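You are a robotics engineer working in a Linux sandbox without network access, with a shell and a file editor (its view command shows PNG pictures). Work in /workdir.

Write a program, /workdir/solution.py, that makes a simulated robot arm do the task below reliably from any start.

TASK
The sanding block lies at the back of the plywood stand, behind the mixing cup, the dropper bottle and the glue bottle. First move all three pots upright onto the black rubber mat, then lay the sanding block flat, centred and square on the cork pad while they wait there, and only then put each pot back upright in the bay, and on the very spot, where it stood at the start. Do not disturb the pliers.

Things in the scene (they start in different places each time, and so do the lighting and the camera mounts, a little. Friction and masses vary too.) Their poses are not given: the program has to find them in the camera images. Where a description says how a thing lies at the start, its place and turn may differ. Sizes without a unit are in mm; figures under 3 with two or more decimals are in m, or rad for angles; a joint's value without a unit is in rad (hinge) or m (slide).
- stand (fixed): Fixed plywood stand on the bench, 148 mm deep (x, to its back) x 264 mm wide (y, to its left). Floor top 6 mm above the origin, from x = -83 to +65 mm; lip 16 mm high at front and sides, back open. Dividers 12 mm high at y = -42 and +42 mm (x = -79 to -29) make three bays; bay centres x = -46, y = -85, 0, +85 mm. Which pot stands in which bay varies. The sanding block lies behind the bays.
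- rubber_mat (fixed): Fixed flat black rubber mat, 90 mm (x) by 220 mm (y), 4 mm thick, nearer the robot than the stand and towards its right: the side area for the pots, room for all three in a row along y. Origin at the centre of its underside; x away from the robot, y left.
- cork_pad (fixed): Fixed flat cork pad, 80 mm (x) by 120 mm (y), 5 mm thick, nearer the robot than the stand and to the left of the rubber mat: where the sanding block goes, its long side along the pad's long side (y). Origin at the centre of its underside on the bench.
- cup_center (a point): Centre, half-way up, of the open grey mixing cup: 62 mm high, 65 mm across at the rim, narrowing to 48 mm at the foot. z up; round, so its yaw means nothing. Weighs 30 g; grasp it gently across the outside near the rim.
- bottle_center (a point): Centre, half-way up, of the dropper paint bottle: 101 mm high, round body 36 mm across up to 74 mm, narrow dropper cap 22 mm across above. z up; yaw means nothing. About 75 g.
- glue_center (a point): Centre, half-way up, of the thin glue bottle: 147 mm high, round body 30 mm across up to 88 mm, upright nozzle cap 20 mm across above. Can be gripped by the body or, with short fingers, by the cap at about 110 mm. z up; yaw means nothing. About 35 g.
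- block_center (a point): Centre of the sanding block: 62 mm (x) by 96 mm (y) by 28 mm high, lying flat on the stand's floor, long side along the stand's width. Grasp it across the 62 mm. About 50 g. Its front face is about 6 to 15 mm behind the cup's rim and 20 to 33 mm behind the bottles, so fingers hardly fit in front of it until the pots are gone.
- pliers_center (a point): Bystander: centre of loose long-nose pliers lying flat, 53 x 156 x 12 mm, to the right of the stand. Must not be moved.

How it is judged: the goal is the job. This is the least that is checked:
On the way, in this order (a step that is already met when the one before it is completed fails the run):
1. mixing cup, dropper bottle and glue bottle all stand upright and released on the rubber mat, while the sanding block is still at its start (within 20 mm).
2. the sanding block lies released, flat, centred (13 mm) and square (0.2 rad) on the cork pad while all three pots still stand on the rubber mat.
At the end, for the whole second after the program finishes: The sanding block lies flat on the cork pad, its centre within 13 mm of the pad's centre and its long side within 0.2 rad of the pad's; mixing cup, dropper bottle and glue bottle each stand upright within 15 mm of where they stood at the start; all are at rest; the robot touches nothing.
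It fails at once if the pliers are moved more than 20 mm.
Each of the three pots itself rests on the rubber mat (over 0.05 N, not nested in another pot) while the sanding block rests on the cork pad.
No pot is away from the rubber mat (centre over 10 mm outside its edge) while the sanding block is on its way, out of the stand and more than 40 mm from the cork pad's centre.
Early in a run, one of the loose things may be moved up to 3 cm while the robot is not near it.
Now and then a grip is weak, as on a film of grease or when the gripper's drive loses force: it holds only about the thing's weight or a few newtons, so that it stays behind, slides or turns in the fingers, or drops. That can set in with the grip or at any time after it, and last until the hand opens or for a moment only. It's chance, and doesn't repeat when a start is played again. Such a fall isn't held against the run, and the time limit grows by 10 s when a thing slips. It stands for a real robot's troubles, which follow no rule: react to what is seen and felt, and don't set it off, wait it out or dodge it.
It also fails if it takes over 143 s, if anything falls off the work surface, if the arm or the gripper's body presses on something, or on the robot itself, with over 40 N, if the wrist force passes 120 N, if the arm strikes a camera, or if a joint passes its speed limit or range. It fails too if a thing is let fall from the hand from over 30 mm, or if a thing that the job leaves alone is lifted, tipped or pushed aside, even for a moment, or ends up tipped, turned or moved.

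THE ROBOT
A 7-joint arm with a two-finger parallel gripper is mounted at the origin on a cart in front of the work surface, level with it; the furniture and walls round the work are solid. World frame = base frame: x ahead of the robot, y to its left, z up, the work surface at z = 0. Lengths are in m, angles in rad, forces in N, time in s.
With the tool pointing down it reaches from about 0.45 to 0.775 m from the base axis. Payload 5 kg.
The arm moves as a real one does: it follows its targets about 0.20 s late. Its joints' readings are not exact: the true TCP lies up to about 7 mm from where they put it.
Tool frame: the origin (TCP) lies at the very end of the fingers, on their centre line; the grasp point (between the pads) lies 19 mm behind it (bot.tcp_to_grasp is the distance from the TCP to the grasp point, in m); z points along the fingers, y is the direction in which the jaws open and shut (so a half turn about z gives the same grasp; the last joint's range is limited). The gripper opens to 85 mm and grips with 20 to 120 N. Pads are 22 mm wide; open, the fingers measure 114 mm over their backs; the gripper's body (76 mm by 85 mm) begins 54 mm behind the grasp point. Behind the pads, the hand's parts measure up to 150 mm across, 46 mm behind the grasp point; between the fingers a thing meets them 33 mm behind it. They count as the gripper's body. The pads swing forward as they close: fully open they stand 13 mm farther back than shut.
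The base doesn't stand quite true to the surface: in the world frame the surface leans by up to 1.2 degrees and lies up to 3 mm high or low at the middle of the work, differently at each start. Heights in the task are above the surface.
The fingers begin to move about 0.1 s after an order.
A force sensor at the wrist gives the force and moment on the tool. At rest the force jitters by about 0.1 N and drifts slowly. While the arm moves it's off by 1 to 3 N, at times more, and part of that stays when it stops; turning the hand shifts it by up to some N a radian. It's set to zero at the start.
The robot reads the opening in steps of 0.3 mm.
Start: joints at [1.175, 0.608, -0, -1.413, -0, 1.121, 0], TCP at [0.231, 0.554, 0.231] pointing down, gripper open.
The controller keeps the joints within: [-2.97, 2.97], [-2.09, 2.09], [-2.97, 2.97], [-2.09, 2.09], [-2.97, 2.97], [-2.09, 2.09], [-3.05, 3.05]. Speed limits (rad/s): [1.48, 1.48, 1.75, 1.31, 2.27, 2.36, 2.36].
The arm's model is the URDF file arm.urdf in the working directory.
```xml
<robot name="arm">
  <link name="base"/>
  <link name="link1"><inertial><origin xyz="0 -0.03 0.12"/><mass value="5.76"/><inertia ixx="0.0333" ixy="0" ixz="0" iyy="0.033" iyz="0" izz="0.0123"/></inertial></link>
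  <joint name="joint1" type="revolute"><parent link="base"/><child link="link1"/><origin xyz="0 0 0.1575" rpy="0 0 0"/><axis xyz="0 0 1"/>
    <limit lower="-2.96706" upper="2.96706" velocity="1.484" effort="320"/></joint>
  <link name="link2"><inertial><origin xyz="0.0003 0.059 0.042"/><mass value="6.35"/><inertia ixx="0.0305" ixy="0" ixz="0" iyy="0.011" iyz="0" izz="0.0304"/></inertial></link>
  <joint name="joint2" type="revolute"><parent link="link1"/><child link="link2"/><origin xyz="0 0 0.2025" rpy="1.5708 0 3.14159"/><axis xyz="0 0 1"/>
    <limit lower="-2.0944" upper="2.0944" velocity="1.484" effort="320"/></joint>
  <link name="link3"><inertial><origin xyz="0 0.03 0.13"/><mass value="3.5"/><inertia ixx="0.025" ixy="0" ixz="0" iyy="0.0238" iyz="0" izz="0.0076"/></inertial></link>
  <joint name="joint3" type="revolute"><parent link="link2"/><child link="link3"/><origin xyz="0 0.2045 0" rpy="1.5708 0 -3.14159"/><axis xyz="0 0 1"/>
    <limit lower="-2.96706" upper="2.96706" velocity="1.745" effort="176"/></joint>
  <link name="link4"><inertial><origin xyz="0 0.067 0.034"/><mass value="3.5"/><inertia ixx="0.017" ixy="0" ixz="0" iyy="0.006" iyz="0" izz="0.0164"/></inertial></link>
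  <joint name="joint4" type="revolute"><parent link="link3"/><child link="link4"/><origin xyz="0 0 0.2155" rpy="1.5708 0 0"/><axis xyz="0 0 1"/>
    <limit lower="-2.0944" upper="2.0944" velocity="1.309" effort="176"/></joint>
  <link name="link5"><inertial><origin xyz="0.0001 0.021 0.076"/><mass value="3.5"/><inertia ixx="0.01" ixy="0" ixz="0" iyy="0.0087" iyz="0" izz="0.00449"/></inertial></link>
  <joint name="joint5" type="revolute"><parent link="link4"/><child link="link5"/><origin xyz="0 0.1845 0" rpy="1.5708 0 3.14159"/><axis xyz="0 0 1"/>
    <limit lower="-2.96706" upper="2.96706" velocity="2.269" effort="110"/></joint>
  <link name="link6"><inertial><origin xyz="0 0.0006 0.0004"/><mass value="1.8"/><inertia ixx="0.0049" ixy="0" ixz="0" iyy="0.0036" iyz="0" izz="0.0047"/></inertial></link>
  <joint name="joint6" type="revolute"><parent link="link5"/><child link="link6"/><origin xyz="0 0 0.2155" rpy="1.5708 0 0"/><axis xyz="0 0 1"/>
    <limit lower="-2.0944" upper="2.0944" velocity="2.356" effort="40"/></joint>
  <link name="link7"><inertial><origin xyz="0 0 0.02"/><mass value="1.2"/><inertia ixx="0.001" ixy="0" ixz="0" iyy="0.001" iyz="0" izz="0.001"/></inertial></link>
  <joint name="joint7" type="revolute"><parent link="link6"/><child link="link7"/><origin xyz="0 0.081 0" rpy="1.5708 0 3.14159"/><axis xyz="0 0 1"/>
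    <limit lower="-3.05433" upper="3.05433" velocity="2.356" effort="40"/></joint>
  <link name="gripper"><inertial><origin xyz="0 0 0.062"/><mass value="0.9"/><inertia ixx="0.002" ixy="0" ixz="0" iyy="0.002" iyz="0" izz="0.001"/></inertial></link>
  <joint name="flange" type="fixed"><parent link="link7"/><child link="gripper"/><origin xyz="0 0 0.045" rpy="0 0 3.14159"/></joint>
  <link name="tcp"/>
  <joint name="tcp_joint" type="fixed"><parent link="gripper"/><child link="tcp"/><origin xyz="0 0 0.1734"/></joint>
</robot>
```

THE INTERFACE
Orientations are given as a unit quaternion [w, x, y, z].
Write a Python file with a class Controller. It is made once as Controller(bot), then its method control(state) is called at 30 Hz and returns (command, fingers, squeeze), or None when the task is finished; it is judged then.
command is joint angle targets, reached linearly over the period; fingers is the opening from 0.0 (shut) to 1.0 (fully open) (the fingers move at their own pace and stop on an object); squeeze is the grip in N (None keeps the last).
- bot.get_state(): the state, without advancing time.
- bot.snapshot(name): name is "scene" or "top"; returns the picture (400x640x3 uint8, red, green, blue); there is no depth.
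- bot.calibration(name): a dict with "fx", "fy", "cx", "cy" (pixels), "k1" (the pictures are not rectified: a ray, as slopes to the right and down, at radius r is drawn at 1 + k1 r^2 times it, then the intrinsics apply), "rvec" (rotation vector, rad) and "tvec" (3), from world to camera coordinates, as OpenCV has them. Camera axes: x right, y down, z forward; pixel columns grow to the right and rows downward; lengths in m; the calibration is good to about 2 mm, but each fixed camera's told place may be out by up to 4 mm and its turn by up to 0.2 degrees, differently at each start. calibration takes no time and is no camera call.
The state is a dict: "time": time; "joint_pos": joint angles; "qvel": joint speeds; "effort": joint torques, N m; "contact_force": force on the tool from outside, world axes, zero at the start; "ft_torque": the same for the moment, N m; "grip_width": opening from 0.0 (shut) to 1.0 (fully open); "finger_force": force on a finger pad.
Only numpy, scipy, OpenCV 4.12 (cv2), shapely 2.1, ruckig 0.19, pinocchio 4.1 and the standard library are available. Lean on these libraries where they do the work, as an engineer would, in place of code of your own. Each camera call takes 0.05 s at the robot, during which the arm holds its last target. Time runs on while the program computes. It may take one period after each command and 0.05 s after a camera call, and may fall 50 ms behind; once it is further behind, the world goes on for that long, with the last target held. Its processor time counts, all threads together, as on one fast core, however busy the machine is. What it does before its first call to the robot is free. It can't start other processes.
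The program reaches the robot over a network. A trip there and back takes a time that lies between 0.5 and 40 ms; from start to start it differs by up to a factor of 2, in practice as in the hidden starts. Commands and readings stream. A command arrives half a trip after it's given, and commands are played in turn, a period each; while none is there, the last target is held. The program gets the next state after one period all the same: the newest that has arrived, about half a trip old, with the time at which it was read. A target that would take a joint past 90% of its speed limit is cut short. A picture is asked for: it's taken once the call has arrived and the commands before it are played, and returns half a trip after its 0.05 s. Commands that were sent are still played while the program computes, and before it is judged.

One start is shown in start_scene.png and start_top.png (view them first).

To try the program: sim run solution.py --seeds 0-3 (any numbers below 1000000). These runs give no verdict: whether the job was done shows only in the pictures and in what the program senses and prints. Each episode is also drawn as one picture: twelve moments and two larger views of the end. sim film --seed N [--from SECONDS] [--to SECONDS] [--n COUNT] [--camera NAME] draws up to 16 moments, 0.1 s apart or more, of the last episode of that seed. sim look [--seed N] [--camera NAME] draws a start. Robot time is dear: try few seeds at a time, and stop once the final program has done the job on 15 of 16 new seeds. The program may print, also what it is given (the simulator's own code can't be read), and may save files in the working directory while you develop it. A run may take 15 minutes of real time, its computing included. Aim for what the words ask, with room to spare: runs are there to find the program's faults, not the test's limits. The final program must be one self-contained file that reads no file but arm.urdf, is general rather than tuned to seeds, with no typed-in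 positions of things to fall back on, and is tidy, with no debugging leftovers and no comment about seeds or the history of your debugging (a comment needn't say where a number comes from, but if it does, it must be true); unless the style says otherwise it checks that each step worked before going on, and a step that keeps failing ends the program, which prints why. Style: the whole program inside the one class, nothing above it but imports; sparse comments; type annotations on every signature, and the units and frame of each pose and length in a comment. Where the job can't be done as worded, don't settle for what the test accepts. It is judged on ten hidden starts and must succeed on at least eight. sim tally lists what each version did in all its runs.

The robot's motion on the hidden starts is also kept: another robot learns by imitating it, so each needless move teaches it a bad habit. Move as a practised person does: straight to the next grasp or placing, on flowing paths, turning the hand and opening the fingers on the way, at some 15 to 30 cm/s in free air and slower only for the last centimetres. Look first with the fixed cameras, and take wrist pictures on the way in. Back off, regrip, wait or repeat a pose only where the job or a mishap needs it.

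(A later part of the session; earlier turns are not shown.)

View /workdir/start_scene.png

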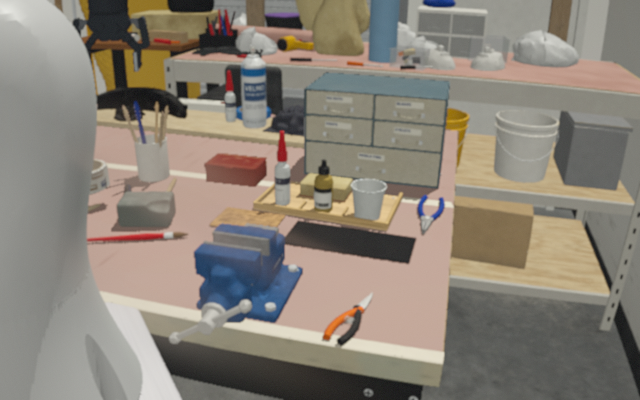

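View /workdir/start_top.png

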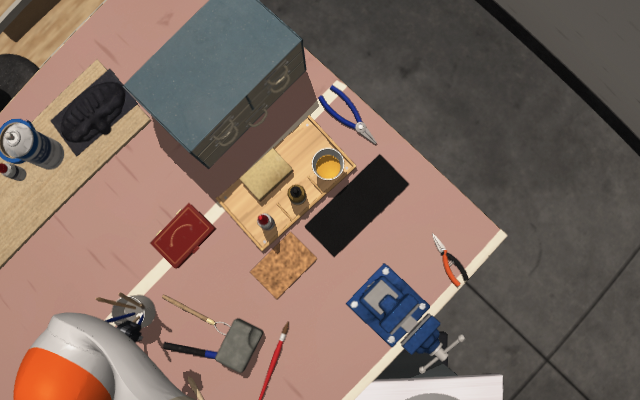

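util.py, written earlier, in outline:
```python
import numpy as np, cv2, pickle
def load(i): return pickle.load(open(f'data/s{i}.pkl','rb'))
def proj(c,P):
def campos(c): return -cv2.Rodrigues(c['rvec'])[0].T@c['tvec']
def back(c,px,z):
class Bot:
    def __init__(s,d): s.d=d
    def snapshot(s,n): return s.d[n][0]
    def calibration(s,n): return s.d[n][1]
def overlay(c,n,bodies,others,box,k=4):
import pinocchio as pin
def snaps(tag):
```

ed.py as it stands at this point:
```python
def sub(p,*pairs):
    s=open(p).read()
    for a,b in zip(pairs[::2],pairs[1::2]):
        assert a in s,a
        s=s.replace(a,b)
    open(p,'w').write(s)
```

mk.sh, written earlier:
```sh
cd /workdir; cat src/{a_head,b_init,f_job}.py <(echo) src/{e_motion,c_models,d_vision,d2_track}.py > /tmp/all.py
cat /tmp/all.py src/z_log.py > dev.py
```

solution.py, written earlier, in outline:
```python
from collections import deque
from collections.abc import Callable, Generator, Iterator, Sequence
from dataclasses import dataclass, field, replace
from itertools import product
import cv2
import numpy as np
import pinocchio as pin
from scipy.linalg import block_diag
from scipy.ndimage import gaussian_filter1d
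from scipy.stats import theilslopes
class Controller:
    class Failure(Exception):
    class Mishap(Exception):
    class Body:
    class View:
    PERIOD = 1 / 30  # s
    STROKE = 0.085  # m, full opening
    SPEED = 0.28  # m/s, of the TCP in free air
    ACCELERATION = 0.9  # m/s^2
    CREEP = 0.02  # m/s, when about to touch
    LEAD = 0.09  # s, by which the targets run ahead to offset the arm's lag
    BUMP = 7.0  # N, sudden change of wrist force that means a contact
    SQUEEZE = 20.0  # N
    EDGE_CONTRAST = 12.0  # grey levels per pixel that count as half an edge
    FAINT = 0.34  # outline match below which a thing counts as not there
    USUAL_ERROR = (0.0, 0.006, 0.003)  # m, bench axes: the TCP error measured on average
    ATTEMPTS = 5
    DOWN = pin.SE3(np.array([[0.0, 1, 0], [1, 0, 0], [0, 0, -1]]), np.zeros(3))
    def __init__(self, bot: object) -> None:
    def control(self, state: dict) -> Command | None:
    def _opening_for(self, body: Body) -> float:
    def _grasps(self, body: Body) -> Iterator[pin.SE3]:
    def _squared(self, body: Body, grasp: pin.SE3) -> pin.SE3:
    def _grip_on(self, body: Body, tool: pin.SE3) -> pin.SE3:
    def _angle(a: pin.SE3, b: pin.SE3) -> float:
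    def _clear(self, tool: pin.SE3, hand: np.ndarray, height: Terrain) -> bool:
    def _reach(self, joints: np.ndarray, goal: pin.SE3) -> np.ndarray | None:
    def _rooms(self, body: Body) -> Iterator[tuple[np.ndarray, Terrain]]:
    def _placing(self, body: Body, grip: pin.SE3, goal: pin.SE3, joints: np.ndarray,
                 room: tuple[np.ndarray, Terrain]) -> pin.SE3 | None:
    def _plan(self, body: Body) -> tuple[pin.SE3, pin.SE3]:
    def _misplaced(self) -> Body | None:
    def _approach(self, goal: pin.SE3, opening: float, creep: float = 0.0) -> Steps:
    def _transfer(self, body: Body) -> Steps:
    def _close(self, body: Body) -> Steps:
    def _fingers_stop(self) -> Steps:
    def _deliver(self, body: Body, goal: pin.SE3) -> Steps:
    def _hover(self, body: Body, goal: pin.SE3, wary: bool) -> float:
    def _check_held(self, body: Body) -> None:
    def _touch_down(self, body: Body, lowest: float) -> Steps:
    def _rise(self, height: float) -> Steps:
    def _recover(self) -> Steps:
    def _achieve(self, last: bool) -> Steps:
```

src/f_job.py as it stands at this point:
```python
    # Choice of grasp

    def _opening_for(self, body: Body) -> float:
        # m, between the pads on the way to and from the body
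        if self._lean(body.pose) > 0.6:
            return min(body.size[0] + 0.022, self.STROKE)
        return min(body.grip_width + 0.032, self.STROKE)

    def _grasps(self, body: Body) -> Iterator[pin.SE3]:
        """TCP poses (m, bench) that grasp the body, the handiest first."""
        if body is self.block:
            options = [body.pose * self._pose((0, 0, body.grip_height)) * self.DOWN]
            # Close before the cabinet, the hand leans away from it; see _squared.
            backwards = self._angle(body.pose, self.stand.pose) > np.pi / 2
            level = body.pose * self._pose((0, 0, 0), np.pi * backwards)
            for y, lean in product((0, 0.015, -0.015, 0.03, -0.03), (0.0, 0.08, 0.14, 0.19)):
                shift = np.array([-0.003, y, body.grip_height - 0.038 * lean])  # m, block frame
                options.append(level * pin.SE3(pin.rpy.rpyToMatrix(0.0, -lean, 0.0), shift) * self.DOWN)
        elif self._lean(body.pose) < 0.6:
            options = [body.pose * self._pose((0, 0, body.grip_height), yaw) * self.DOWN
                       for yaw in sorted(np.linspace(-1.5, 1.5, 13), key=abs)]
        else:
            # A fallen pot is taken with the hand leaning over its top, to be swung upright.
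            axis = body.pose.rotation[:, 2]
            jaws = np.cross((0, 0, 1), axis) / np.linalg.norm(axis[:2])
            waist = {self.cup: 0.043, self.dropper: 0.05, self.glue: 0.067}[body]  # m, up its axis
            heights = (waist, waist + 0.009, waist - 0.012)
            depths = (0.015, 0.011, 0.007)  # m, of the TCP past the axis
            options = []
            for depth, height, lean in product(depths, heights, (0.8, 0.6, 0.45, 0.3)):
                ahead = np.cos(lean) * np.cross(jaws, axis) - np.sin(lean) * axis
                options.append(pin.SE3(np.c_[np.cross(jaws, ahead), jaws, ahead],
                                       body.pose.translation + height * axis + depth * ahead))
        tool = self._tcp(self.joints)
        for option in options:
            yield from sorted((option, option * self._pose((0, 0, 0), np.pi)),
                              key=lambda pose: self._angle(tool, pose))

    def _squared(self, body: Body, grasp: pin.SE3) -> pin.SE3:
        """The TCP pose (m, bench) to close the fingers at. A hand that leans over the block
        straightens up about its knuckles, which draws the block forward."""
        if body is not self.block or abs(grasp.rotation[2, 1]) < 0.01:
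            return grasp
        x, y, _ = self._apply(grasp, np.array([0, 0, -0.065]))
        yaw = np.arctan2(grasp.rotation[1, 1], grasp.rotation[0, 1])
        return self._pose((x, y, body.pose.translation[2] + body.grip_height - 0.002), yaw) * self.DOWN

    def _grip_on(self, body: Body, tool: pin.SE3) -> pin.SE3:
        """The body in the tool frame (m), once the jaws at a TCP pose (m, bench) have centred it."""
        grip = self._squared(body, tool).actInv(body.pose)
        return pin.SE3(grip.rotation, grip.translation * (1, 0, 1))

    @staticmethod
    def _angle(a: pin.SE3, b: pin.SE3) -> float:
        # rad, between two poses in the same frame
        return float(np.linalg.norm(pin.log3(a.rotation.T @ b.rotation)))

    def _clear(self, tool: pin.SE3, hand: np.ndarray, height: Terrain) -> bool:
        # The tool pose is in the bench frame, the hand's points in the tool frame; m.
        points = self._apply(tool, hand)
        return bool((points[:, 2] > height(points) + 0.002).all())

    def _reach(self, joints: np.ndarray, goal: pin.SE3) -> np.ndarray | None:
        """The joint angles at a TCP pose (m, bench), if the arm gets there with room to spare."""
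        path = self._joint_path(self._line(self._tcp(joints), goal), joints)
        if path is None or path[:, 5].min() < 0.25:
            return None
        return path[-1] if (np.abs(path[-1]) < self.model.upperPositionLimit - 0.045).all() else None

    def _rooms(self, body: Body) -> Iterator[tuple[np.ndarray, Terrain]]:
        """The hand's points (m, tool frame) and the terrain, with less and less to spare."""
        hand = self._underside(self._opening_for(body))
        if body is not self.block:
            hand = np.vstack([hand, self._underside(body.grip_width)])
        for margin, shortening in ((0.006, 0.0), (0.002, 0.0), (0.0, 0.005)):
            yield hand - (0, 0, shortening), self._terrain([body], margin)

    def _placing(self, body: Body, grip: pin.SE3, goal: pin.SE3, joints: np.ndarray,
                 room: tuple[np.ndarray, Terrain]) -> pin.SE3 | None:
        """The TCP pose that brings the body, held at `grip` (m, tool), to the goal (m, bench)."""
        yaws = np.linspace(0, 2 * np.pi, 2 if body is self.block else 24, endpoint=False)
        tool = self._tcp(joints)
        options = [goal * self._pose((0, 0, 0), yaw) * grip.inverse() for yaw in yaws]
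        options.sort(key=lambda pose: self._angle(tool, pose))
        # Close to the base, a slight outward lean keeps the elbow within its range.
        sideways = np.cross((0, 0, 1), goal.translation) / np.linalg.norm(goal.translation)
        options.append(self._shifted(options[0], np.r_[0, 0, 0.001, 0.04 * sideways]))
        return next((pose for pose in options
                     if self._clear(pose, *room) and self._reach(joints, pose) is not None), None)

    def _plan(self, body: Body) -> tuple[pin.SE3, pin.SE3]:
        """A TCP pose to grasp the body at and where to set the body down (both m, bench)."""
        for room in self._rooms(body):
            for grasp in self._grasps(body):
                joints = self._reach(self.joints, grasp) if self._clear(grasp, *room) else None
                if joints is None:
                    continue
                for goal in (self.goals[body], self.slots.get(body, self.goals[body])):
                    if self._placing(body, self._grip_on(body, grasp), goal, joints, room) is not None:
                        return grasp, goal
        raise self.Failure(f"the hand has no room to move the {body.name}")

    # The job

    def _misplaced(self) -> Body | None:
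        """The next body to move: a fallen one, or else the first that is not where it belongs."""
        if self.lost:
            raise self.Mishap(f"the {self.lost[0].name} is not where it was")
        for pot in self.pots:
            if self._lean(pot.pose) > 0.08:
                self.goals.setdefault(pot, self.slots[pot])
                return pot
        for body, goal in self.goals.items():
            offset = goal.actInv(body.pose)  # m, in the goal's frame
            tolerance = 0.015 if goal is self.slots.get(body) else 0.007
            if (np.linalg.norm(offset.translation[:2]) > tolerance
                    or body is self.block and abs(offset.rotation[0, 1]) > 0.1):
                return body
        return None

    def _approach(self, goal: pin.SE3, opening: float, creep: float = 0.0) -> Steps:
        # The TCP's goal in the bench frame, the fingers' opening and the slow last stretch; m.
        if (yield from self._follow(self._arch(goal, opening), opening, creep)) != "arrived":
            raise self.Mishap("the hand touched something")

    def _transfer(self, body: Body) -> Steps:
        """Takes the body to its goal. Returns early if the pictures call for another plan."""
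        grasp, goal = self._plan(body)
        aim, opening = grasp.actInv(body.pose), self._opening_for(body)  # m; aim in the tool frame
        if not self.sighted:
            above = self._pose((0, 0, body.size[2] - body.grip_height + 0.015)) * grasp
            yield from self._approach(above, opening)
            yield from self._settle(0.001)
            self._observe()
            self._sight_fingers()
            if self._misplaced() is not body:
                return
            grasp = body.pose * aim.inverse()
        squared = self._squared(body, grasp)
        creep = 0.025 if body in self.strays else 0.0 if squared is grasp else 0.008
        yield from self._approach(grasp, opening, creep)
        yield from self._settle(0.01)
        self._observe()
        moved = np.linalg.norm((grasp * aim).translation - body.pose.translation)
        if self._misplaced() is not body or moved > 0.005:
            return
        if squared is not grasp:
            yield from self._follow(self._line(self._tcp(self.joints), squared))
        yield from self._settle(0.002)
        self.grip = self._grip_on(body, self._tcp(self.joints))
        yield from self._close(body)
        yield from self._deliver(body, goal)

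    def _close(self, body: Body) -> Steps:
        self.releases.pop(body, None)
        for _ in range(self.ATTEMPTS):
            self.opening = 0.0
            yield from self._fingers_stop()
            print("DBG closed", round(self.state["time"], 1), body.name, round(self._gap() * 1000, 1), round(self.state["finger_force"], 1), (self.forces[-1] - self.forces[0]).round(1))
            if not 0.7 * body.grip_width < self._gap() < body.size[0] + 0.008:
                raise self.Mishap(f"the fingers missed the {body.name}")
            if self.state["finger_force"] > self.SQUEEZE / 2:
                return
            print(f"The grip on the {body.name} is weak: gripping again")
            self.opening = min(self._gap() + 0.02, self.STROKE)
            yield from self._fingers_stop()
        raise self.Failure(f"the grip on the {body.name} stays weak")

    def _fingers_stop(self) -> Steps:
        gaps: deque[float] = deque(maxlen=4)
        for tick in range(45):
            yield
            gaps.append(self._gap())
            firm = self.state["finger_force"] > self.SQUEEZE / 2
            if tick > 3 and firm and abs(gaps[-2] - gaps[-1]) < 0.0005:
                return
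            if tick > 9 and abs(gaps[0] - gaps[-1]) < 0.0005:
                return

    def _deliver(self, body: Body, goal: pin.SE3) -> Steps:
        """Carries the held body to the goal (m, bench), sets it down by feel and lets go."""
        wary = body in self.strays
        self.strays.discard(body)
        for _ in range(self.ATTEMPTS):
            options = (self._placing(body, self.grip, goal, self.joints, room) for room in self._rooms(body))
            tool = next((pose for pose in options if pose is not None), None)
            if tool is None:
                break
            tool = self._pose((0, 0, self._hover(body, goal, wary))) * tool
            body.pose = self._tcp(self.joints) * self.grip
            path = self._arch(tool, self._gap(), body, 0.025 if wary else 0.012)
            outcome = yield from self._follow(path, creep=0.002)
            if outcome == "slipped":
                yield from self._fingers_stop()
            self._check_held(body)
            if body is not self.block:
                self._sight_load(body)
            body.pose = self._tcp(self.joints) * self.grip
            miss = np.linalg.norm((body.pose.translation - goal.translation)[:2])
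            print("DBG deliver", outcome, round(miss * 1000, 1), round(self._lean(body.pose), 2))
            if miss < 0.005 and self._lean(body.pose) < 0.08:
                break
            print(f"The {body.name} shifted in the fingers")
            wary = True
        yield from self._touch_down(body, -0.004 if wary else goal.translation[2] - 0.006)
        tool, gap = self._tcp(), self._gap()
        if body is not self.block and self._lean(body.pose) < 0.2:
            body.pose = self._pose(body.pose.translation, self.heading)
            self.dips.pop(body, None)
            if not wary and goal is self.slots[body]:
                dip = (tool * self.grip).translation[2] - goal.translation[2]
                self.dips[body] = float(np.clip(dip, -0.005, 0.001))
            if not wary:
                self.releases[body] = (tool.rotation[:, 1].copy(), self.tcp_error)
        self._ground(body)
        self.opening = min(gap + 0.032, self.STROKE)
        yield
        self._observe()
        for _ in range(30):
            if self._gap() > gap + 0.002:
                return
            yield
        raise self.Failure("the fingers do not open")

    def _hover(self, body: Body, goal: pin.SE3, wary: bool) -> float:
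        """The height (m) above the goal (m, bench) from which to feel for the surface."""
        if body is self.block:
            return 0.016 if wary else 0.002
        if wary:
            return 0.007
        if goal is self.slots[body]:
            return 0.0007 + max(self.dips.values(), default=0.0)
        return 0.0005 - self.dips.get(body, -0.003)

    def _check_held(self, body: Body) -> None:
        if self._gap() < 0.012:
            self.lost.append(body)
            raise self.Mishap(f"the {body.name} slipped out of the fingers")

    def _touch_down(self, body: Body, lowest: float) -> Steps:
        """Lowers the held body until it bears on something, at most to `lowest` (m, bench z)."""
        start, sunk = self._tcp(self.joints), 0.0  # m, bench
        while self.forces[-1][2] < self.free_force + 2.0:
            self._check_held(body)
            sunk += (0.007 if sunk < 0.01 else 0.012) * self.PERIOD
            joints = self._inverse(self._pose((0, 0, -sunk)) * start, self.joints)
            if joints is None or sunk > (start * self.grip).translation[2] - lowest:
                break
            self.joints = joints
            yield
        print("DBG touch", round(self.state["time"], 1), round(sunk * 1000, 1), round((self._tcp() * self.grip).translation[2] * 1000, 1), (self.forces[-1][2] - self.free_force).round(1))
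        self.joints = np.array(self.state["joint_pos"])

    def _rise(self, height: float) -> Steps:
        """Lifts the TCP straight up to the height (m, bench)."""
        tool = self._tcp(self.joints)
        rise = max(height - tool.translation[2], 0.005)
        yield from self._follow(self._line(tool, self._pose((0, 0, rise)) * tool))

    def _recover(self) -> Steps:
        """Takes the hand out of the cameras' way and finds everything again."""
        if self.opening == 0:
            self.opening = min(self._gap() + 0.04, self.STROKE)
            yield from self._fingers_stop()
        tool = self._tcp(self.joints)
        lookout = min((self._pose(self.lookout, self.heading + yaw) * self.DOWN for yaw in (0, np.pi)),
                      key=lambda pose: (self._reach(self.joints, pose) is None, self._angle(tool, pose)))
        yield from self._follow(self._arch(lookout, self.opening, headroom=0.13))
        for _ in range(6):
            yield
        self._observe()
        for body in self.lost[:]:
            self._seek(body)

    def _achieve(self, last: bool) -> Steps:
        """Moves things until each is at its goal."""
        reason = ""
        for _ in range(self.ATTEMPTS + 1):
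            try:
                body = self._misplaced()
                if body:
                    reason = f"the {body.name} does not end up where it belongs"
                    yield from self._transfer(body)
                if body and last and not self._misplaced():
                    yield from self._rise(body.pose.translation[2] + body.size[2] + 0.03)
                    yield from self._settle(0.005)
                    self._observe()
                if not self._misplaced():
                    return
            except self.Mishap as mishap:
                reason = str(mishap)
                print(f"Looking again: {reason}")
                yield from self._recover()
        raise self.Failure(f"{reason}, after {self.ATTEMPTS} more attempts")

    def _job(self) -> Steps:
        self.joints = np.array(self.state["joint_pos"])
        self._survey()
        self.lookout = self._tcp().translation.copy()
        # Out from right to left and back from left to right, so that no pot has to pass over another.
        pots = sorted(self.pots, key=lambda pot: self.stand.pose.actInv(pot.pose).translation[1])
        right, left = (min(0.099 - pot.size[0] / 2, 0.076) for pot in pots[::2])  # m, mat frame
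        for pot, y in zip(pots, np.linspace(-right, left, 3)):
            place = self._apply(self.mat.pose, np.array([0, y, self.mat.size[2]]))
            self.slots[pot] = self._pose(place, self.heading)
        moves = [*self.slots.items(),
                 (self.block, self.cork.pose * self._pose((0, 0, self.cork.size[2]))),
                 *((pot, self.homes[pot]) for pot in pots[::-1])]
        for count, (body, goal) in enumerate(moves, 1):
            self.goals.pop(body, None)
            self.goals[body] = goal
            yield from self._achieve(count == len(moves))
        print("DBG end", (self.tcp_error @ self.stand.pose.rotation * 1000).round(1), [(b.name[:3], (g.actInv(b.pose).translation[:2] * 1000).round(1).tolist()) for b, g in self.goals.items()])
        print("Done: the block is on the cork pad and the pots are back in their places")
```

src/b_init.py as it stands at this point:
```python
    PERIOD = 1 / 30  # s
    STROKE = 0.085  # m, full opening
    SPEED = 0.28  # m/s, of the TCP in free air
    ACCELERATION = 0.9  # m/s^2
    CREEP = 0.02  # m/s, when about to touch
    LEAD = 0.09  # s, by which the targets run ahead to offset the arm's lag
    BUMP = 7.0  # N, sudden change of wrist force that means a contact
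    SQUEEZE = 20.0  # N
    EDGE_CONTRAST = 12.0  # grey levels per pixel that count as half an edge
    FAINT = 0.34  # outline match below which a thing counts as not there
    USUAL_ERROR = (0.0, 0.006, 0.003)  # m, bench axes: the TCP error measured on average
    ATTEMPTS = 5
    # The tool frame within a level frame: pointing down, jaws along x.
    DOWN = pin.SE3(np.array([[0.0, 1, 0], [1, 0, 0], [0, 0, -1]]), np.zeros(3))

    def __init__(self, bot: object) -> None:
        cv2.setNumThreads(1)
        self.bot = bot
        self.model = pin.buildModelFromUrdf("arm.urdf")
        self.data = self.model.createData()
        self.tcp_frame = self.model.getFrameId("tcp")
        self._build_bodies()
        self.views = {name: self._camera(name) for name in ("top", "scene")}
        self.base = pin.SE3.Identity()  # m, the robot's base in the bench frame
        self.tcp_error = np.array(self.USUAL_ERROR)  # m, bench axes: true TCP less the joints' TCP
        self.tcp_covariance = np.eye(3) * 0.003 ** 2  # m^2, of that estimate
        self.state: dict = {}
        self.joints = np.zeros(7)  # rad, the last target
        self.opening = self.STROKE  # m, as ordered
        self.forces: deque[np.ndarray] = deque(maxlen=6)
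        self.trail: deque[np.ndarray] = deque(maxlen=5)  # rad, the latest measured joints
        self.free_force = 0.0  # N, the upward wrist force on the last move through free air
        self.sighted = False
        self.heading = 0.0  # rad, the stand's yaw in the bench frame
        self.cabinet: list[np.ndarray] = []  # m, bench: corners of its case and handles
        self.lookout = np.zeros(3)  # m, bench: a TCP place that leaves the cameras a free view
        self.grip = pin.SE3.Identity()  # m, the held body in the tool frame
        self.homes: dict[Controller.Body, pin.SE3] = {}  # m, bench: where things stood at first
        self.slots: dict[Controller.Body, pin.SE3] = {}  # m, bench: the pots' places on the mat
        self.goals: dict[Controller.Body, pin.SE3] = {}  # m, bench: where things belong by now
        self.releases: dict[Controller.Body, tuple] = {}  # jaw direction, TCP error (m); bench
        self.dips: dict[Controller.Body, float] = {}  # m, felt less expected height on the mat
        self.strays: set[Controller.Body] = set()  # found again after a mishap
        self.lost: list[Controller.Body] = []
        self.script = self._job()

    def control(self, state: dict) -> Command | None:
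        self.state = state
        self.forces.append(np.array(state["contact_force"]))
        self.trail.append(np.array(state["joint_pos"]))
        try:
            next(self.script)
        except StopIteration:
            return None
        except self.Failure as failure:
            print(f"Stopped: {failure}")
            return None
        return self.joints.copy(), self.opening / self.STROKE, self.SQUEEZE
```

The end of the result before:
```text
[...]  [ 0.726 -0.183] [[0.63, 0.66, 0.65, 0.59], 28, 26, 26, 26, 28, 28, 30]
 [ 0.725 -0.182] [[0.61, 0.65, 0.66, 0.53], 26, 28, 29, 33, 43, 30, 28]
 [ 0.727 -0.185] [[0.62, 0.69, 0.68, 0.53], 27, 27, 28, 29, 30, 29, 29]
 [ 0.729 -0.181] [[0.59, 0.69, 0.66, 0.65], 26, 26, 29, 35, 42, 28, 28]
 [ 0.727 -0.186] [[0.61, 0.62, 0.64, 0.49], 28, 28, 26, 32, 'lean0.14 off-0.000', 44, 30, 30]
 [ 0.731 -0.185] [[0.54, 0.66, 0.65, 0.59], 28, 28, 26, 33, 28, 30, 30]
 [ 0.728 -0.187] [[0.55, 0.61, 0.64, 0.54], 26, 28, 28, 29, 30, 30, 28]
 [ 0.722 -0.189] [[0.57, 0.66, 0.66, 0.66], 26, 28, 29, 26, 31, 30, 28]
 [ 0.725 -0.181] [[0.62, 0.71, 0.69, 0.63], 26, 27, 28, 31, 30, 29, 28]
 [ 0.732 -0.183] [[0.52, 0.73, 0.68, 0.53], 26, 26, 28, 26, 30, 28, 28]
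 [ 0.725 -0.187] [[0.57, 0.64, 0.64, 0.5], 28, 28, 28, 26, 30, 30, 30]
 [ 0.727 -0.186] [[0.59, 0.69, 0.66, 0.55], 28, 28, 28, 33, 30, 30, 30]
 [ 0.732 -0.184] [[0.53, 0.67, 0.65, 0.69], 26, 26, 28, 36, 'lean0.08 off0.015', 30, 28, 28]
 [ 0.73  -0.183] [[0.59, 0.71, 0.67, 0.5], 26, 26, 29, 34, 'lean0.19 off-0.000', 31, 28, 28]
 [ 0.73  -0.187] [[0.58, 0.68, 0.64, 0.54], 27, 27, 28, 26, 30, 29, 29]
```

```bash
cd /workdir; cat > t16.py <<'E'
from util import *; from solution import Controller as C
B=C._pose((0,0,0),np.pi/4); S=snaps('93395'); s=S[0]
c=C(Bot({k:(s['img'][k],s['cam'][k][0]) for k in s['cam']})); c._survey(); cab=c.cabinet
c=restore(C,S[-1]); c.cabinet=cab; c.goals[c.block]=c.cork.pose*c._pose((0,0,.005))
for x in (.655,.665,.67,.675,.68):
    o=''
    for y in np.arange(-.16,-.241,-.01):
        c.block.pose=B*c._pose((x,y,.006))
        try:
            g,_=c._plan(c.block); P=c._arch(g,.085); o+=' %.2f/%3.0f/%3.0f'%(g.rotation[2,1],c.block.pose.actInv(g).translation[1]*1000,max(p.translation[2] for p in P)*1000)
        except C.Failure: o+='         none'
    print(x,o)
E
python3 t16.py; sim run solution.py --seeds 202,203,12,123 | sed 's/(forces smoothed.*limit)//' | grep -vE "printed:|drawn"
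```

```text
0.655  0.08/ -0/ 84 0.08/ -0/ 82 0.08/ -0/ 82 0.08/ -0/ 82 0.08/ -0/ 82 0.08/ -0/ 82 0.08/ -0/ 82 0.00/  0/ 80 0.00/  0/ 80
0.665  0.19/ 15/ 84 0.08/ 30/ 82 0.19/-15/ 84 0.19/ -0/ 84 0.19/ -0/ 84 0.19/ -0/ 84 0.19/ -0/ 84 0.00/  0/ 84 0.00/  0/ 82
0.67  0.00/ 30/ 82 0.14/ 30/ 82 0.19/-15/ 94 0.19/ -0/ 94 0.08/-30/ 83 0.00/-30/ 81 0.00/-15/ 81 0.08/ -0/ 83 0.00/ -0/ 81
0.675  0.08/ 30/ 81 0.19/ 30/ 96         none         none 0.14/-30/ 83 0.14/-15/135 0.00/-15/ 85 0.14/ -0/ 83 0.00/ -0/ 85
0.68  0.14/ 30/ 83 0.14/ 30/148         none         none 0.14/-30/ 95 0.19/-15/139 0.14/-15/ 82 0.14/ -0/ 95 0.14/ -0/ 82
seed 202: ran (31.82 s, 1.16 s of it while the program computed)
  peaks : {'wrist_N': 38.89, 'joint_speed': 0.65}
    Done: the block is on the cork pad and the pots are back in their places
seed 203: ran (33.02 s, 1.09 s of it while the program computed)
  peaks : {'wrist_N': 26.05, 'joint_speed': 0.65}
    Done: the block is on the cork pad and the pots are back in their places
seed 12: ran (38.84 s, 1.3 s of it while the program computed)
  peaks : {'wrist_N': 21.04, 'joint_speed': 0.65}
    Done: the block is on the cork pad and the pots are back in their places
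seed 123: ran (31.77 s, 1.42 s of it while the program computed)
  peaks : {'wrist_N': 24.16, 'joint_speed': 0.66}
    Done: the block is on the cork pad and the pots are back in their places
4 run
```

```bash
cd /workdir; sim film --seed 12 --from 14 --to 29 --n 16 --camera top; sim run dev.py --seeds 12 | grep -v drawn; ls -t pics | head -4
```

```text
picture: /workdir/pics/part_1_12.png
seed 12: ran (38.38 s, 1.37 s of it while the program computed)
  peaks (forces smoothed over 0.04 s; joint_speed as a share of its limit): {'wrist_N': 29.43, 'joint_speed': 0.65}
  printed:
    tag 76691
    DBG track 3.0 sanding block [70] 0.54 [-0.1  3.5  0. ]
    DBG fingers 0.5 [-1.2 -0.3]
    DBG closed 4.3 dropper bottle 35.0 22.0 [-0.   0.1  2.1]
    DBG load 5.7 dropper bottle 0.59
    DBG deliver arrived 0.0 0.0
    DBG touch 6.0 2.3 3.7 2.3
    DBG track 6.1 sanding block [97] 0.53 [-0.2 -3.9  0. ]
    DBG track 8.0 mixing cup [8, 66] 0.5 [-5.4 -2.6 -0. ]
    DBG closed 8.5 glue bottle 19.2 23.1 [0.1 0.2 0.3]
    DBG load 9.8 glue bottle 0.61
    DBG deliver arrived 0.0 0.0
    DBG touch 10.1 2.1 3.7 2.6
    DBG closed 12.5 mixing cup 63.0 19.3 [-2.8 -1.6 11.1]
    DBG load 13.9 mixing cup 0.59
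    DBG deliver arrived 0.0 0.0
    DBG touch 14.1 1.4 4.2 3.7
    DBG track 14.2 mixing cup [0, 61] 0.59 [-2.6 -2.3  0. ]
    DBG closed 17.2 sanding block 63.5 20.0 [-1.9 -0.7  6.6]
    DBG deliver arrived 0.0 0.0
    DBG touch 19.1 4.0 4.5 4.5
    DBG track 20.8 sanding block [99] 0.56 [ 2.6  3.8 -0. ]
    DBG closed 21.2 mixing cup 62.7 20.1 [-0.6 -0.1  7.7]
    DBG load 22.5 mixing cup 0.42
    DBG deliver arrived 0.0 0.0
    DBG touch 22.6 0.7 6.5 3.8
    DBG closed 26.6 sanding block 61.6 19.2 [-2.  -1.7 11.5]
    DBG deliver arrived 0.0 0.0
    DBG touch 27.8 3.3 5.2 12.2
    DBG closed 30.1 glue bottle 19.2 22.8 [-0.4 -0.2  0.8]
    DBG load 31.4 glue bottle 0.48
    DBG deliver arrived 0.0 0.0
    DBG touch 31.7 1.9 6.3 5.2
    DBG track 31.9 mixing cup [5, 63] 0.49 [-5.7 -2.7 -0. ]
    DBG track 31.9 glue bottle [0, 67] 0.48 [2.7 1.7 0. ]
    DBG closed 34.3 dropper bottle 35.0 21.8 [-1.8 -1.3  4. ]
    DBG load 35.6 dropper bottle 0.53
    DBG deliver arrived 0.0 0.0
    DBG touch 35.8 1.6 6.5 7.7
    DBG end [5.1 5.8 2.9] [('san', [1.0, -0.6]), ('mix', [-0.0, 1.7]), ('glu', [-0.8, 1.0]), ('dro', [-0.0, 0.0])]
    Done: the block is on the cork pad and the pots are back in their places
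1 run
film_115_12.png
part_1_12.png
film_114_203.png
film_114_202.png
```

```bash
cd /workdir; cat > t17.py <<'E'
from util import *;from dev import _Base as C;B=C._pose((0,0,0),np.pi/4)
L=np.load('data/r76691.npy')
for r in L[(L[:,0]>16.0)&(L[:,0]<17.7)][::2]: print('%.2f'%r[0],(r[4:7]@B.rotation*1000).round(1),(r[7:10]@B.rotation).round(2),(r[10:12]*1000).round(1))
R=[]
for s in snaps('76691')[1:]:
    t=s['state']['time']
    if 'top' in s['img'] and (13.9<t<14.4 or 20<t<23.5):
        c=restore(C,s); c._track(c.block); o=c.cork.pose.actInv(c.block.pose); print(t,o.translation,o.rotation[0,1])
        p=c._project(c.views['top'],c.block.pose.translation).astype(int); R.append(overlay(c,'top',[c.block,c.cork],[],(p[0]-40,p[1]-40,p[0]+40,p[1]+40),7))
cv2.imwrite('pics/A.png',np.hstack(R))
E
python3 t17.py
```

View /workdir/pics/A.png

```text
16.01 [ 660.  -207.7    9.5] [ 0.19 -0.54  0.25] [85.1 85. ]
16.07 [ 660.  -207.7    8.3] [ 0.   -0.29  0.03] [85.1 85. ]
16.33 [ 660.  -207.7    6.9] [-0.04 -0.52  0.3 ] [85.1 85. ]
16.40 [ 659.8 -207.8    6.9] [-0.3  -0.58  0.04] [85.1 85. ]
16.47 [ 659.2 -207.7    7. ] [-0.65 -0.55 -0.07] [85.1 85. ]
16.53 [ 657.7 -207.6    7.4] [-0.7  -0.02 -0.38] [85.1 85. ]
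16.60 [ 655.4 -207.4    8.1] [ 0.26 -0.22  0.15] [85.1 85. ]
16.67 [ 653.1 -207.2    9.1] [ 0.84 -0.49  0.11] [85.1 85. ]
16.73 [ 651.1 -207.    10.1] [ 1.08 -0.92  0.69] [85.1 85. ]
16.80 [ 649.8 -206.9   10.9] [ 0.63 -0.55  0.58] [85.1 85. ]
16.87 [ 648.9 -206.8   11.4] [ 0.51 -0.61  0.94] [85.1  0. ]
16.93 [ 648.4 -206.7   11.7] [ 0.39 -0.7   0.34] [85.1  0. ]
17.00 [ 648.1 -206.7   11.8] [ 0.29 -0.55  0.32] [79.4  0. ]
17.07 [ 648.  -206.7   11.9] [ 0.17 -0.63  0.43] [70.6  0. ]
17.13 [ 648.  -206.7   12.1] [-2.64  0.73 12.63] [63.5  0. ]
17.20 [ 648.  -206.7   12.3] [-1.38  0.3   6.87] [63.5  0. ]
17.27 [ 648.  -206.7   12.4] [ 0.87 -0.77  0.17] [63.2  0. ]
17.33 [ 647.5 -206.5   13.5] [ 0.43 -0.76 -1.56] [63.2  0. ]
17.40 [ 646.3 -205.4   16.2] [ 0.71 -0.98 -0.83] [63.2  0. ]
17.47 [ 643.  -202.4   19.7] [ 0.88 -1.49 -0.41] [63.2  0. ]
17.53 [ 637.  -196.8   23.5] [ 1.1  -1.41 -0.35] [63.2  0. ]
17.60 [ 628.4 -188.7   27.1] [ 0.84 -1.27 -0.9 ] [63.2  0. ]
17.67 [ 617.8 -178.7   30.3] [-0.08 -0.65 -0.26] [63.2  0. ]
14.1 [ 0.1577 -0.1194  0.006 ] 0.04144859692136188
DBG track 20.6 sanding block [99] 0.56 [ 2.6  3.8 -0. ]
20.6333 [0.0027 0.0037 0.005 ] 0.08372993786209687
22.6333 [0.0027 0.0037 0.005 ] 0.08372993786209687
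```

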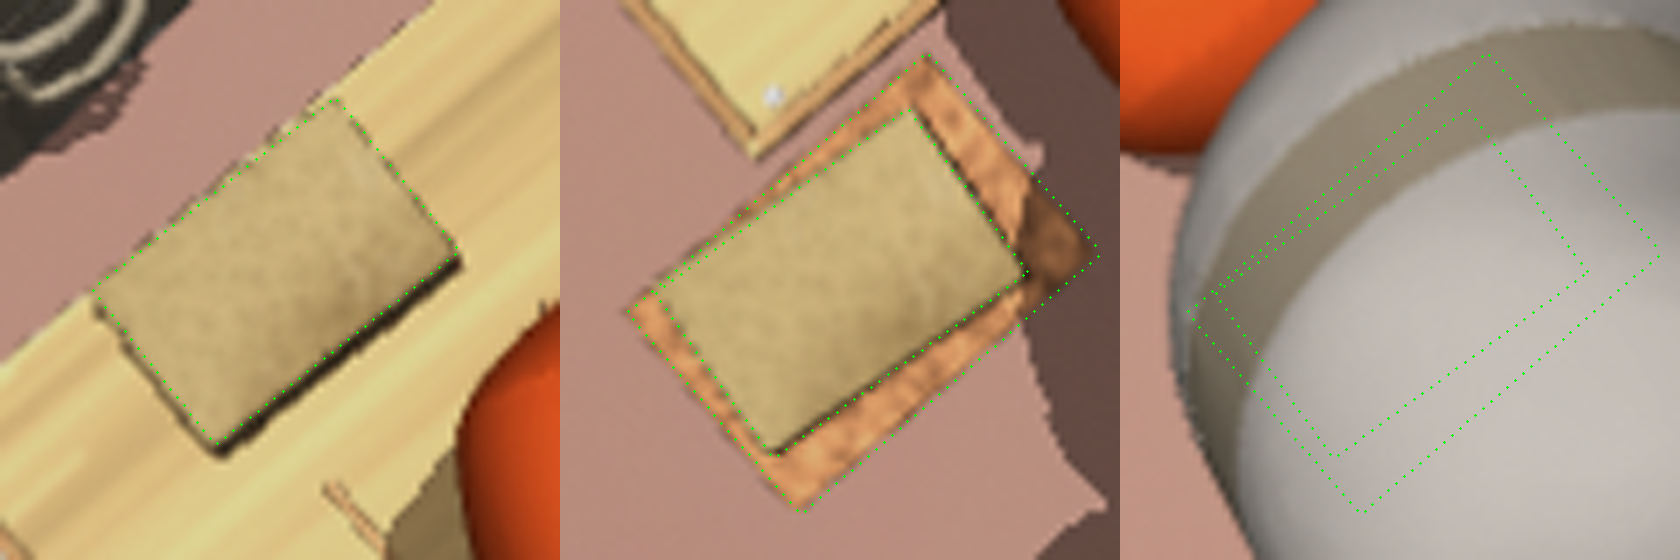

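```bash
cd /workdir; python3 - <<'E'
from ed import sub
sub('src/f_job.py','''            for y, lean in product((0, 0.015, -0.015, 0.03, -0.03), (0.0, 0.08, 0.14, 0.19)):
''','''            leans = (0.0, 0.08, 0.14, 0.2)
            for lean, y in [*product(leans, [0]), *product(leans, (0.015, -0.015, 0.03, -0.03))]:
''','''        for margin, shortening in ((0.006, 0.0), (0.002''','''        for margin, shortening in ((0.004 if body is self.block else 0.006, 0.0), (0.002''',
'''            tolerance = 0.015 if goal is self.slots.get(body) else 0.007
            if (np.linalg.norm(offset.translation[:2]) > tolerance
                    or body is self.block and abs(offset.rotation[0, 1]) > 0.1):
''','''            tolerance = 0.015 if goal is self.slots.get(body) else 0.007  # m
            slack = 1.4 if body in self.accepted else 1.0
            if (np.linalg.norm(offset.translation[:2]) > tolerance * slack
                    or body is self.block and abs(offset.rotation[0, 1]) > 0.1 * slack):
''','''        if squared is not grasp:
''','''        self.accepted = set(self.goals) - {body}
        if squared is not grasp:
''')
sub('src/b_init.py','        self.strays:','        self.accepted: set[Controller.Body] = set()  # passed as in place; jitter is forgiven\n        self.strays:')
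E
bash mk.sh; python3 t16.py; OMP_NUM_THREADS=1 python3 t14.py | grep -E "FAIL|lean" | cut -c62-
```

```text
0.655  0.00/ -0/ 83 0.08/ -0/ 82 0.08/ -0/ 82 0.00/ -0/ 82 0.08/ -0/ 82 0.00/ -0/ 82 0.00/ -0/ 82 0.00/  0/ 80 0.00/  0/ 80
0.665  0.00/ 30/ 82 0.00/ 30/140 0.14/-30/ 85 0.14/ -0/ 85 0.20/ -0/ 85 0.14/ -0/ 85 0.14/ -0/ 83 0.00/  0/ 84 0.00/  0/ 82
0.67  0.00/ 30/ 82 0.08/ 30/137 0.20/-15/ 89 0.20/-30/ 85 0.00/-30/100 0.00/-30/ 81 0.20/ -0/ 85 0.00/ -0/100 0.00/  0/ 81
0.675  0.08/ 30/ 81 0.14/ 30/135         none 0.20/-30/123 0.08/-30/ 94 0.08/-30/ 83 0.08/-15/ 83 0.08/ -0/ 94 0.08/ -0/ 83
0.68  0.14/ 30/ 83 0.20/ 30/134         none         none 0.20/-30/ 83 0.14/-30/ 82 0.20/-15/ 83 0.20/ -0/ 83 0.20/-30/ 83
 [ 0.722 -0.182] [[0.57, 0.61, 0.64, 0.48], 28, 28, 26, 32, 'lean0.14 off-0.000', 28, 30, 30]
 [ 0.727 -0.186] [[0.61, 0.62, 0.64, 0.49], 28, 28, 26, 32, 'lean0.14 off-0.000', 44, 30, 30]
 [ 0.732 -0.184] [[0.53, 0.67, 0.65, 0.69], 26, 26, 28, 36, 'lean0.08 off0.015', 30, 28, 28]
 [ 0.73  -0.183] [[0.59, 0.71, 0.67, 0.5], 26, 26, 29, 34, 'lean0.20 off0.015', 31, 28, 28]
```

```bash
cd /workdir; python3 - <<'E'
from ed import sub
sub('src/f_job.py','(0.004 if body is self.block else 0.006, 0.0)','(0.006, 0.0)',
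'''        for room in self._rooms(body):
            for grasp in self._grasps(body):
''','''        roomy, tight, bare = self._rooms(body)
        grasps = list(self._grasps(body))
        centred = [g for g in grasps if np.linalg.norm(body.pose.actInv(g).translation[:2]) < 0.004]
        for room, options in ((roomy, centred), (tight, centred),
                              (roomy, grasps), (tight, grasps), (bare, grasps)):
            for grasp in options:
''')
E
bash mk.sh; python3 t16.py; OMP_NUM_THREADS=1 python3 t14.py | grep -E "FAIL|lean|Error" | cut -c62-
```

```text
0.655  0.08/ -0/ 84 0.08/ -0/ 82 0.08/ -0/ 82 0.08/ -0/ 82 0.08/ -0/ 82 0.08/ -0/ 82 0.08/ -0/ 82 0.00/  0/ 80 0.00/  0/ 80
0.665  0.00/ 30/ 82 0.08/ 30/ 82 0.20/-15/ 85 0.20/ -0/ 85 0.20/ -0/ 85 0.20/ -0/ 85 0.20/ -0/ 85 0.00/  0/ 84 0.00/  0/ 82
0.67  0.00/ 30/ 82 0.14/ 30/ 82 0.20/-15/ 89 0.20/ -0/ 89 0.20/ -0/ 85 0.20/ -0/ 86 0.20/ -0/ 85 0.08/ -0/ 83 0.00/ -0/ 81
0.675  0.08/ 30/ 81 0.20/ 30/ 87         none 0.20/-30/123 0.14/-30/ 83 0.00/-30/ 85 0.00/-15/ 85 0.14/ -0/ 83 0.00/ -0/ 85
0.68  0.14/ 30/ 83 0.14/ 30/148         none         none 0.20/-30/ 83 0.14/-30/ 82 0.14/-15/ 82 0.20/ -0/ 83 0.14/ -0/ 82
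 [ 0.722 -0.182] [[0.57, 0.61, 0.64, 0.48], 28, 28, 26, 32, 'lean0.14 off-0.000', 28, 30, 30]
 [ 0.732 -0.184] [[0.57, 0.63, 0.62, 0.57], 28, 28, 28, 34, 'lean0.20 off-0.000', 30, 30, 30]
 [ 0.727 -0.186] [[0.61, 0.62, 0.64, 0.49], 28, 28, 26, 32, 'lean0.14 off-0.000', 44, 30, 30]
 [ 0.732 -0.184] [[0.53, 0.67, 0.65, 0.69], 26, 26, 28, 36, 'lean0.08 off0.015', 30, 28, 28]
 [ 0.73  -0.183] [[0.59, 0.71, 0.67, 0.5], 26, 26, 29, 34, 'lean0.20 off-0.000', 31, 28, 28]
```

```bash
cd /workdir; md5sum solution.py; sim run solution.py --seeds 12,203 | sed 's/(forces smoothed.*limit)//' | grep -vE "printed:|drawn"
```

```text
07436f807e2f008742c71f40101f4ac8  solution.py
seed 12: ran (33.31 s, 1.31 s of it while the program computed)
  peaks : {'wrist_N': 27.55, 'joint_speed': 0.64}
    Done: the block is on the cork pad and the pots are back in their places
seed 203: ran (33.21 s, 1.28 s of it while the program computed)
  peaks : {'wrist_N': 26.01, 'joint_speed': 0.65}
    Done: the block is on the cork pad and the pots are back in their places
2 run
```

```bash
cd /workdir; sim run solution.py --seeds 300-315 | sed 's/(forces smoothed.*limit)//' | grep -vE "printed:|drawn"; sim tally | tail -3; ls -t pics | head -3
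```

```text
seed 300: ran (32.11 s, 1.36 s of it while the program computed)
  peaks : {'wrist_N': 36.43, 'joint_speed': 0.65}
    Done: the block is on the cork pad and the pots are back in their places
seed 301: ran (32.39 s, 1.3 s of it while the program computed)
  peaks : {'wrist_N': 35.2, 'joint_speed': 0.66}
    Done: the block is on the cork pad and the pots are back in their places
seed 302: ran (31.97 s, 1.19 s of it while the program computed)
  peaks : {'wrist_N': 30.97, 'joint_speed': 0.65}
    Done: the block is on the cork pad and the pots are back in their places
seed 303: ran (32.53 s, 1.26 s of it while the program computed)
  peaks : {'wrist_N': 43.42, 'joint_speed': 0.64}
    Done: the block is on the cork pad and the pots are back in their places
seed 304: ran (32.21 s, 1.33 s of it while the program computed)
  peaks : {'wrist_N': 36.42, 'joint_speed': 0.64}
    Done: the block is on the cork pad and the pots are back in their places
seed 305: ran (33.14 s, 1.23 s of it while the program computed)
  peaks : {'wrist_N': 41.85, 'joint_speed': 0.65}
    Done: the block is on the cork pad and the pots are back in their places
seed 306: ran (33.24 s, 1.25 s of it while the program computed)
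  peaks : {'wrist_N': 37.91, 'joint_speed': 0.66}
    Done: the block is on the cork pad and the pots are back in their places
seed 307: ran (33.12 s, 1.72 s of it while the program computed)
  peaks : {'wrist_N': 39.0, 'joint_speed': 0.66}
    Done: the block is on the cork pad and the pots are back in their places
seed 308: ran (32.63 s, 1.25 s of it while the program computed)
  peaks : {'wrist_N': 43.43, 'joint_speed': 0.65}
    Done: the block is on the cork pad and the pots are back in their places
seed 309: ran (32.28 s, 1.25 s of it while the program computed)
  peaks : {'wrist_N': 40.27, 'joint_speed': 0.65}
    Done: the block is on the cork pad and the pots are back in their places
seed 310: ran (32.84 s, 1.51 s of it while the program computed)
  peaks : {'wrist_N': 40.79, 'joint_speed': 0.65}
    Done: the block is on the cork pad and the pots are back in their places
seed 311: ran (31.96 s, 1.35 s of it while the program computed)
  peaks : {'wrist_N': 40.92, 'joint_speed': 0.65}
    Done: the block is on the cork pad and the pots are back in their places
seed 312: ran (32.72 s, 1.17 s of it while the program computed)
  peaks : {'wrist_N': 26.27, 'joint_speed': 0.65}
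    Done: the block is on the cork pad and the pots are back in their places
seed 313: ran (32.27 s, 1.05 s of it while the program computed)
  peaks : {'wrist_N': 30.86, 'joint_speed': 0.65}
    Done: the block is on the cork pad and the pots are back in their places
seed 314: ran (32.27 s, 1.08 s of it while the program computed)
  peaks : {'wrist_N': 40.58, 'joint_speed': 0.65}
    Done: the block is on the cork pad and the pots are back in their places
seed 315: ran (31.77 s, 1.12 s of it while the program computed)
  peaks : {'wrist_N': 40.25, 'joint_speed': 0.66}
    Done: the block is on the cork pad and the pots are back in their places
16 run
version 15, solution.py: 4 runs, on seeds 12,123,202-203; peak wrist force 39 N, highest fall 0 mm, largest shift of a thing to be left alone 3 mm
version 16, dev.py: 1 runs, on seeds 12; peak wrist force 29 N, highest fall 0 mm, largest shift of a thing to be left alone 2 mm
version 17, solution.py as it stands: 18 runs, on seeds 12,203,300-315; peak wrist force 43 N, highest fall 0 mm, largest shift of a thing to be left alone 3 mm
film_133_315.png
film_133_314.png
film_133_313.png
```

```bash
cd /workdir; python3 - <<'E'
import cv2,numpy as np,ast
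R=[]
for s in range(300,316):
    im=cv2.imread(f'pics/film_133_{s}.png')
    R.append(np.hstack([cv2.resize(im[820:1030,160:340],None,fx=1.4,fy=1.4),cv2.resize(im[815:1025,785:1025],None,fx=1.4,fy=1.4)]))
cv2.imwrite('pics/A.png',np.vstack([np.hstack(R[i:i+4]) for i in range(0,16,4)]))
t=ast.parse(open('solution.py').read()); print([type(n).__name__ for n in t.body])
print([f.name for f in ast.walk(t) if isinstance(f,ast.FunctionDef) and (f.returns is None or any(a.annotation is None for a in f.args.args if a.arg!='self'))])
E
grep -niE "dbg|seed|open\(|pickle" solution.py; md5sum solution.py
```

View /workdir/pics/A.png

```text
['ImportFrom', 'ImportFrom', 'ImportFrom', 'ImportFrom', 'Import', 'Import', 'Import', 'ImportFrom', 'ImportFrom', 'ImportFrom', 'ClassDef']
[]
07436f807e2f008742c71f40101f4ac8  solution.py
```

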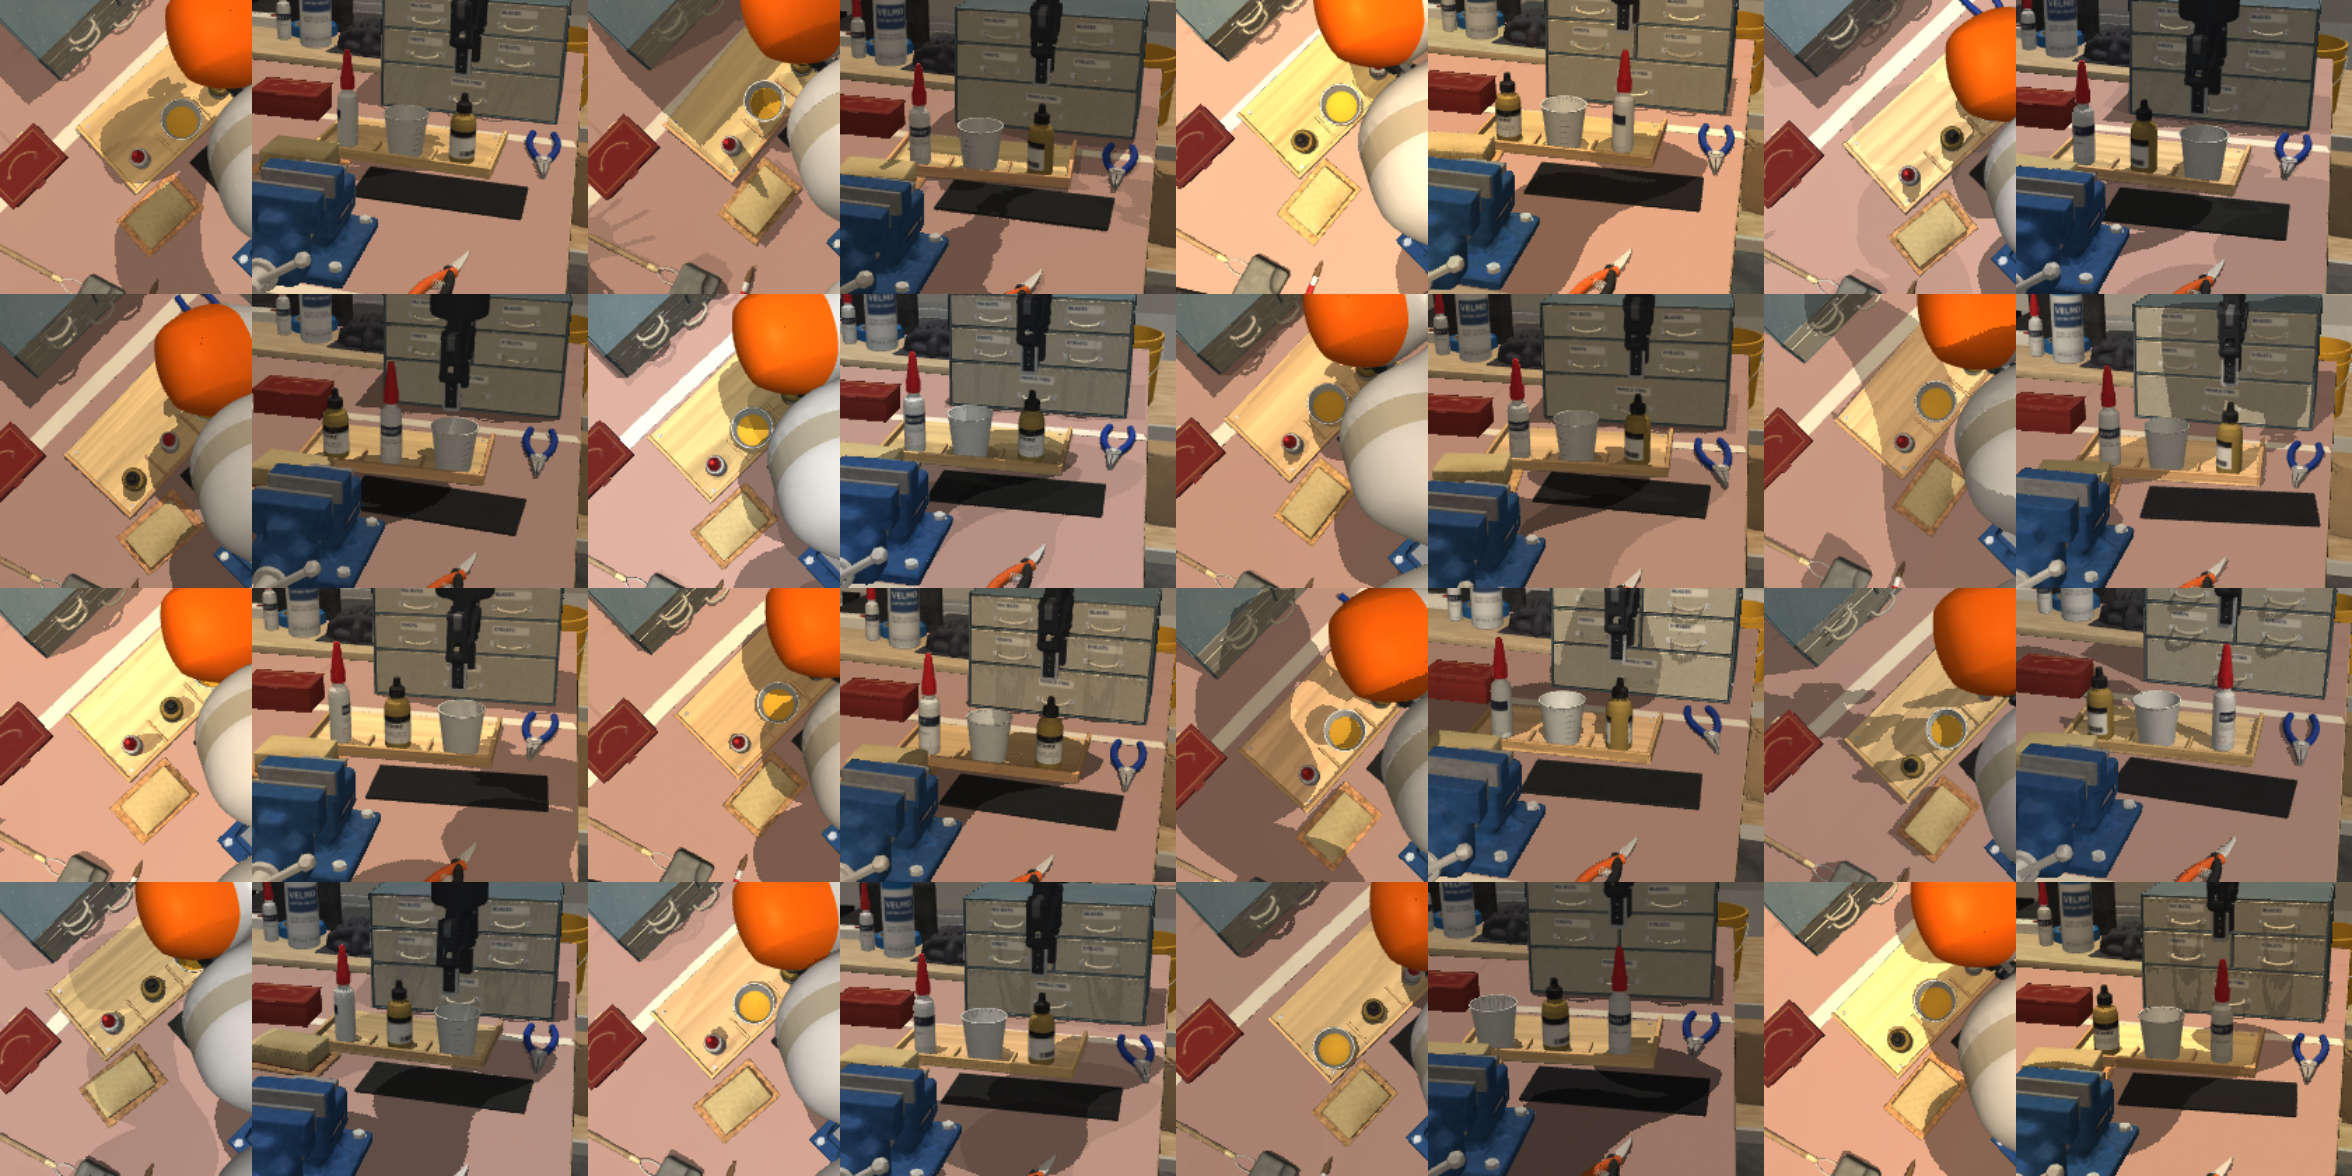

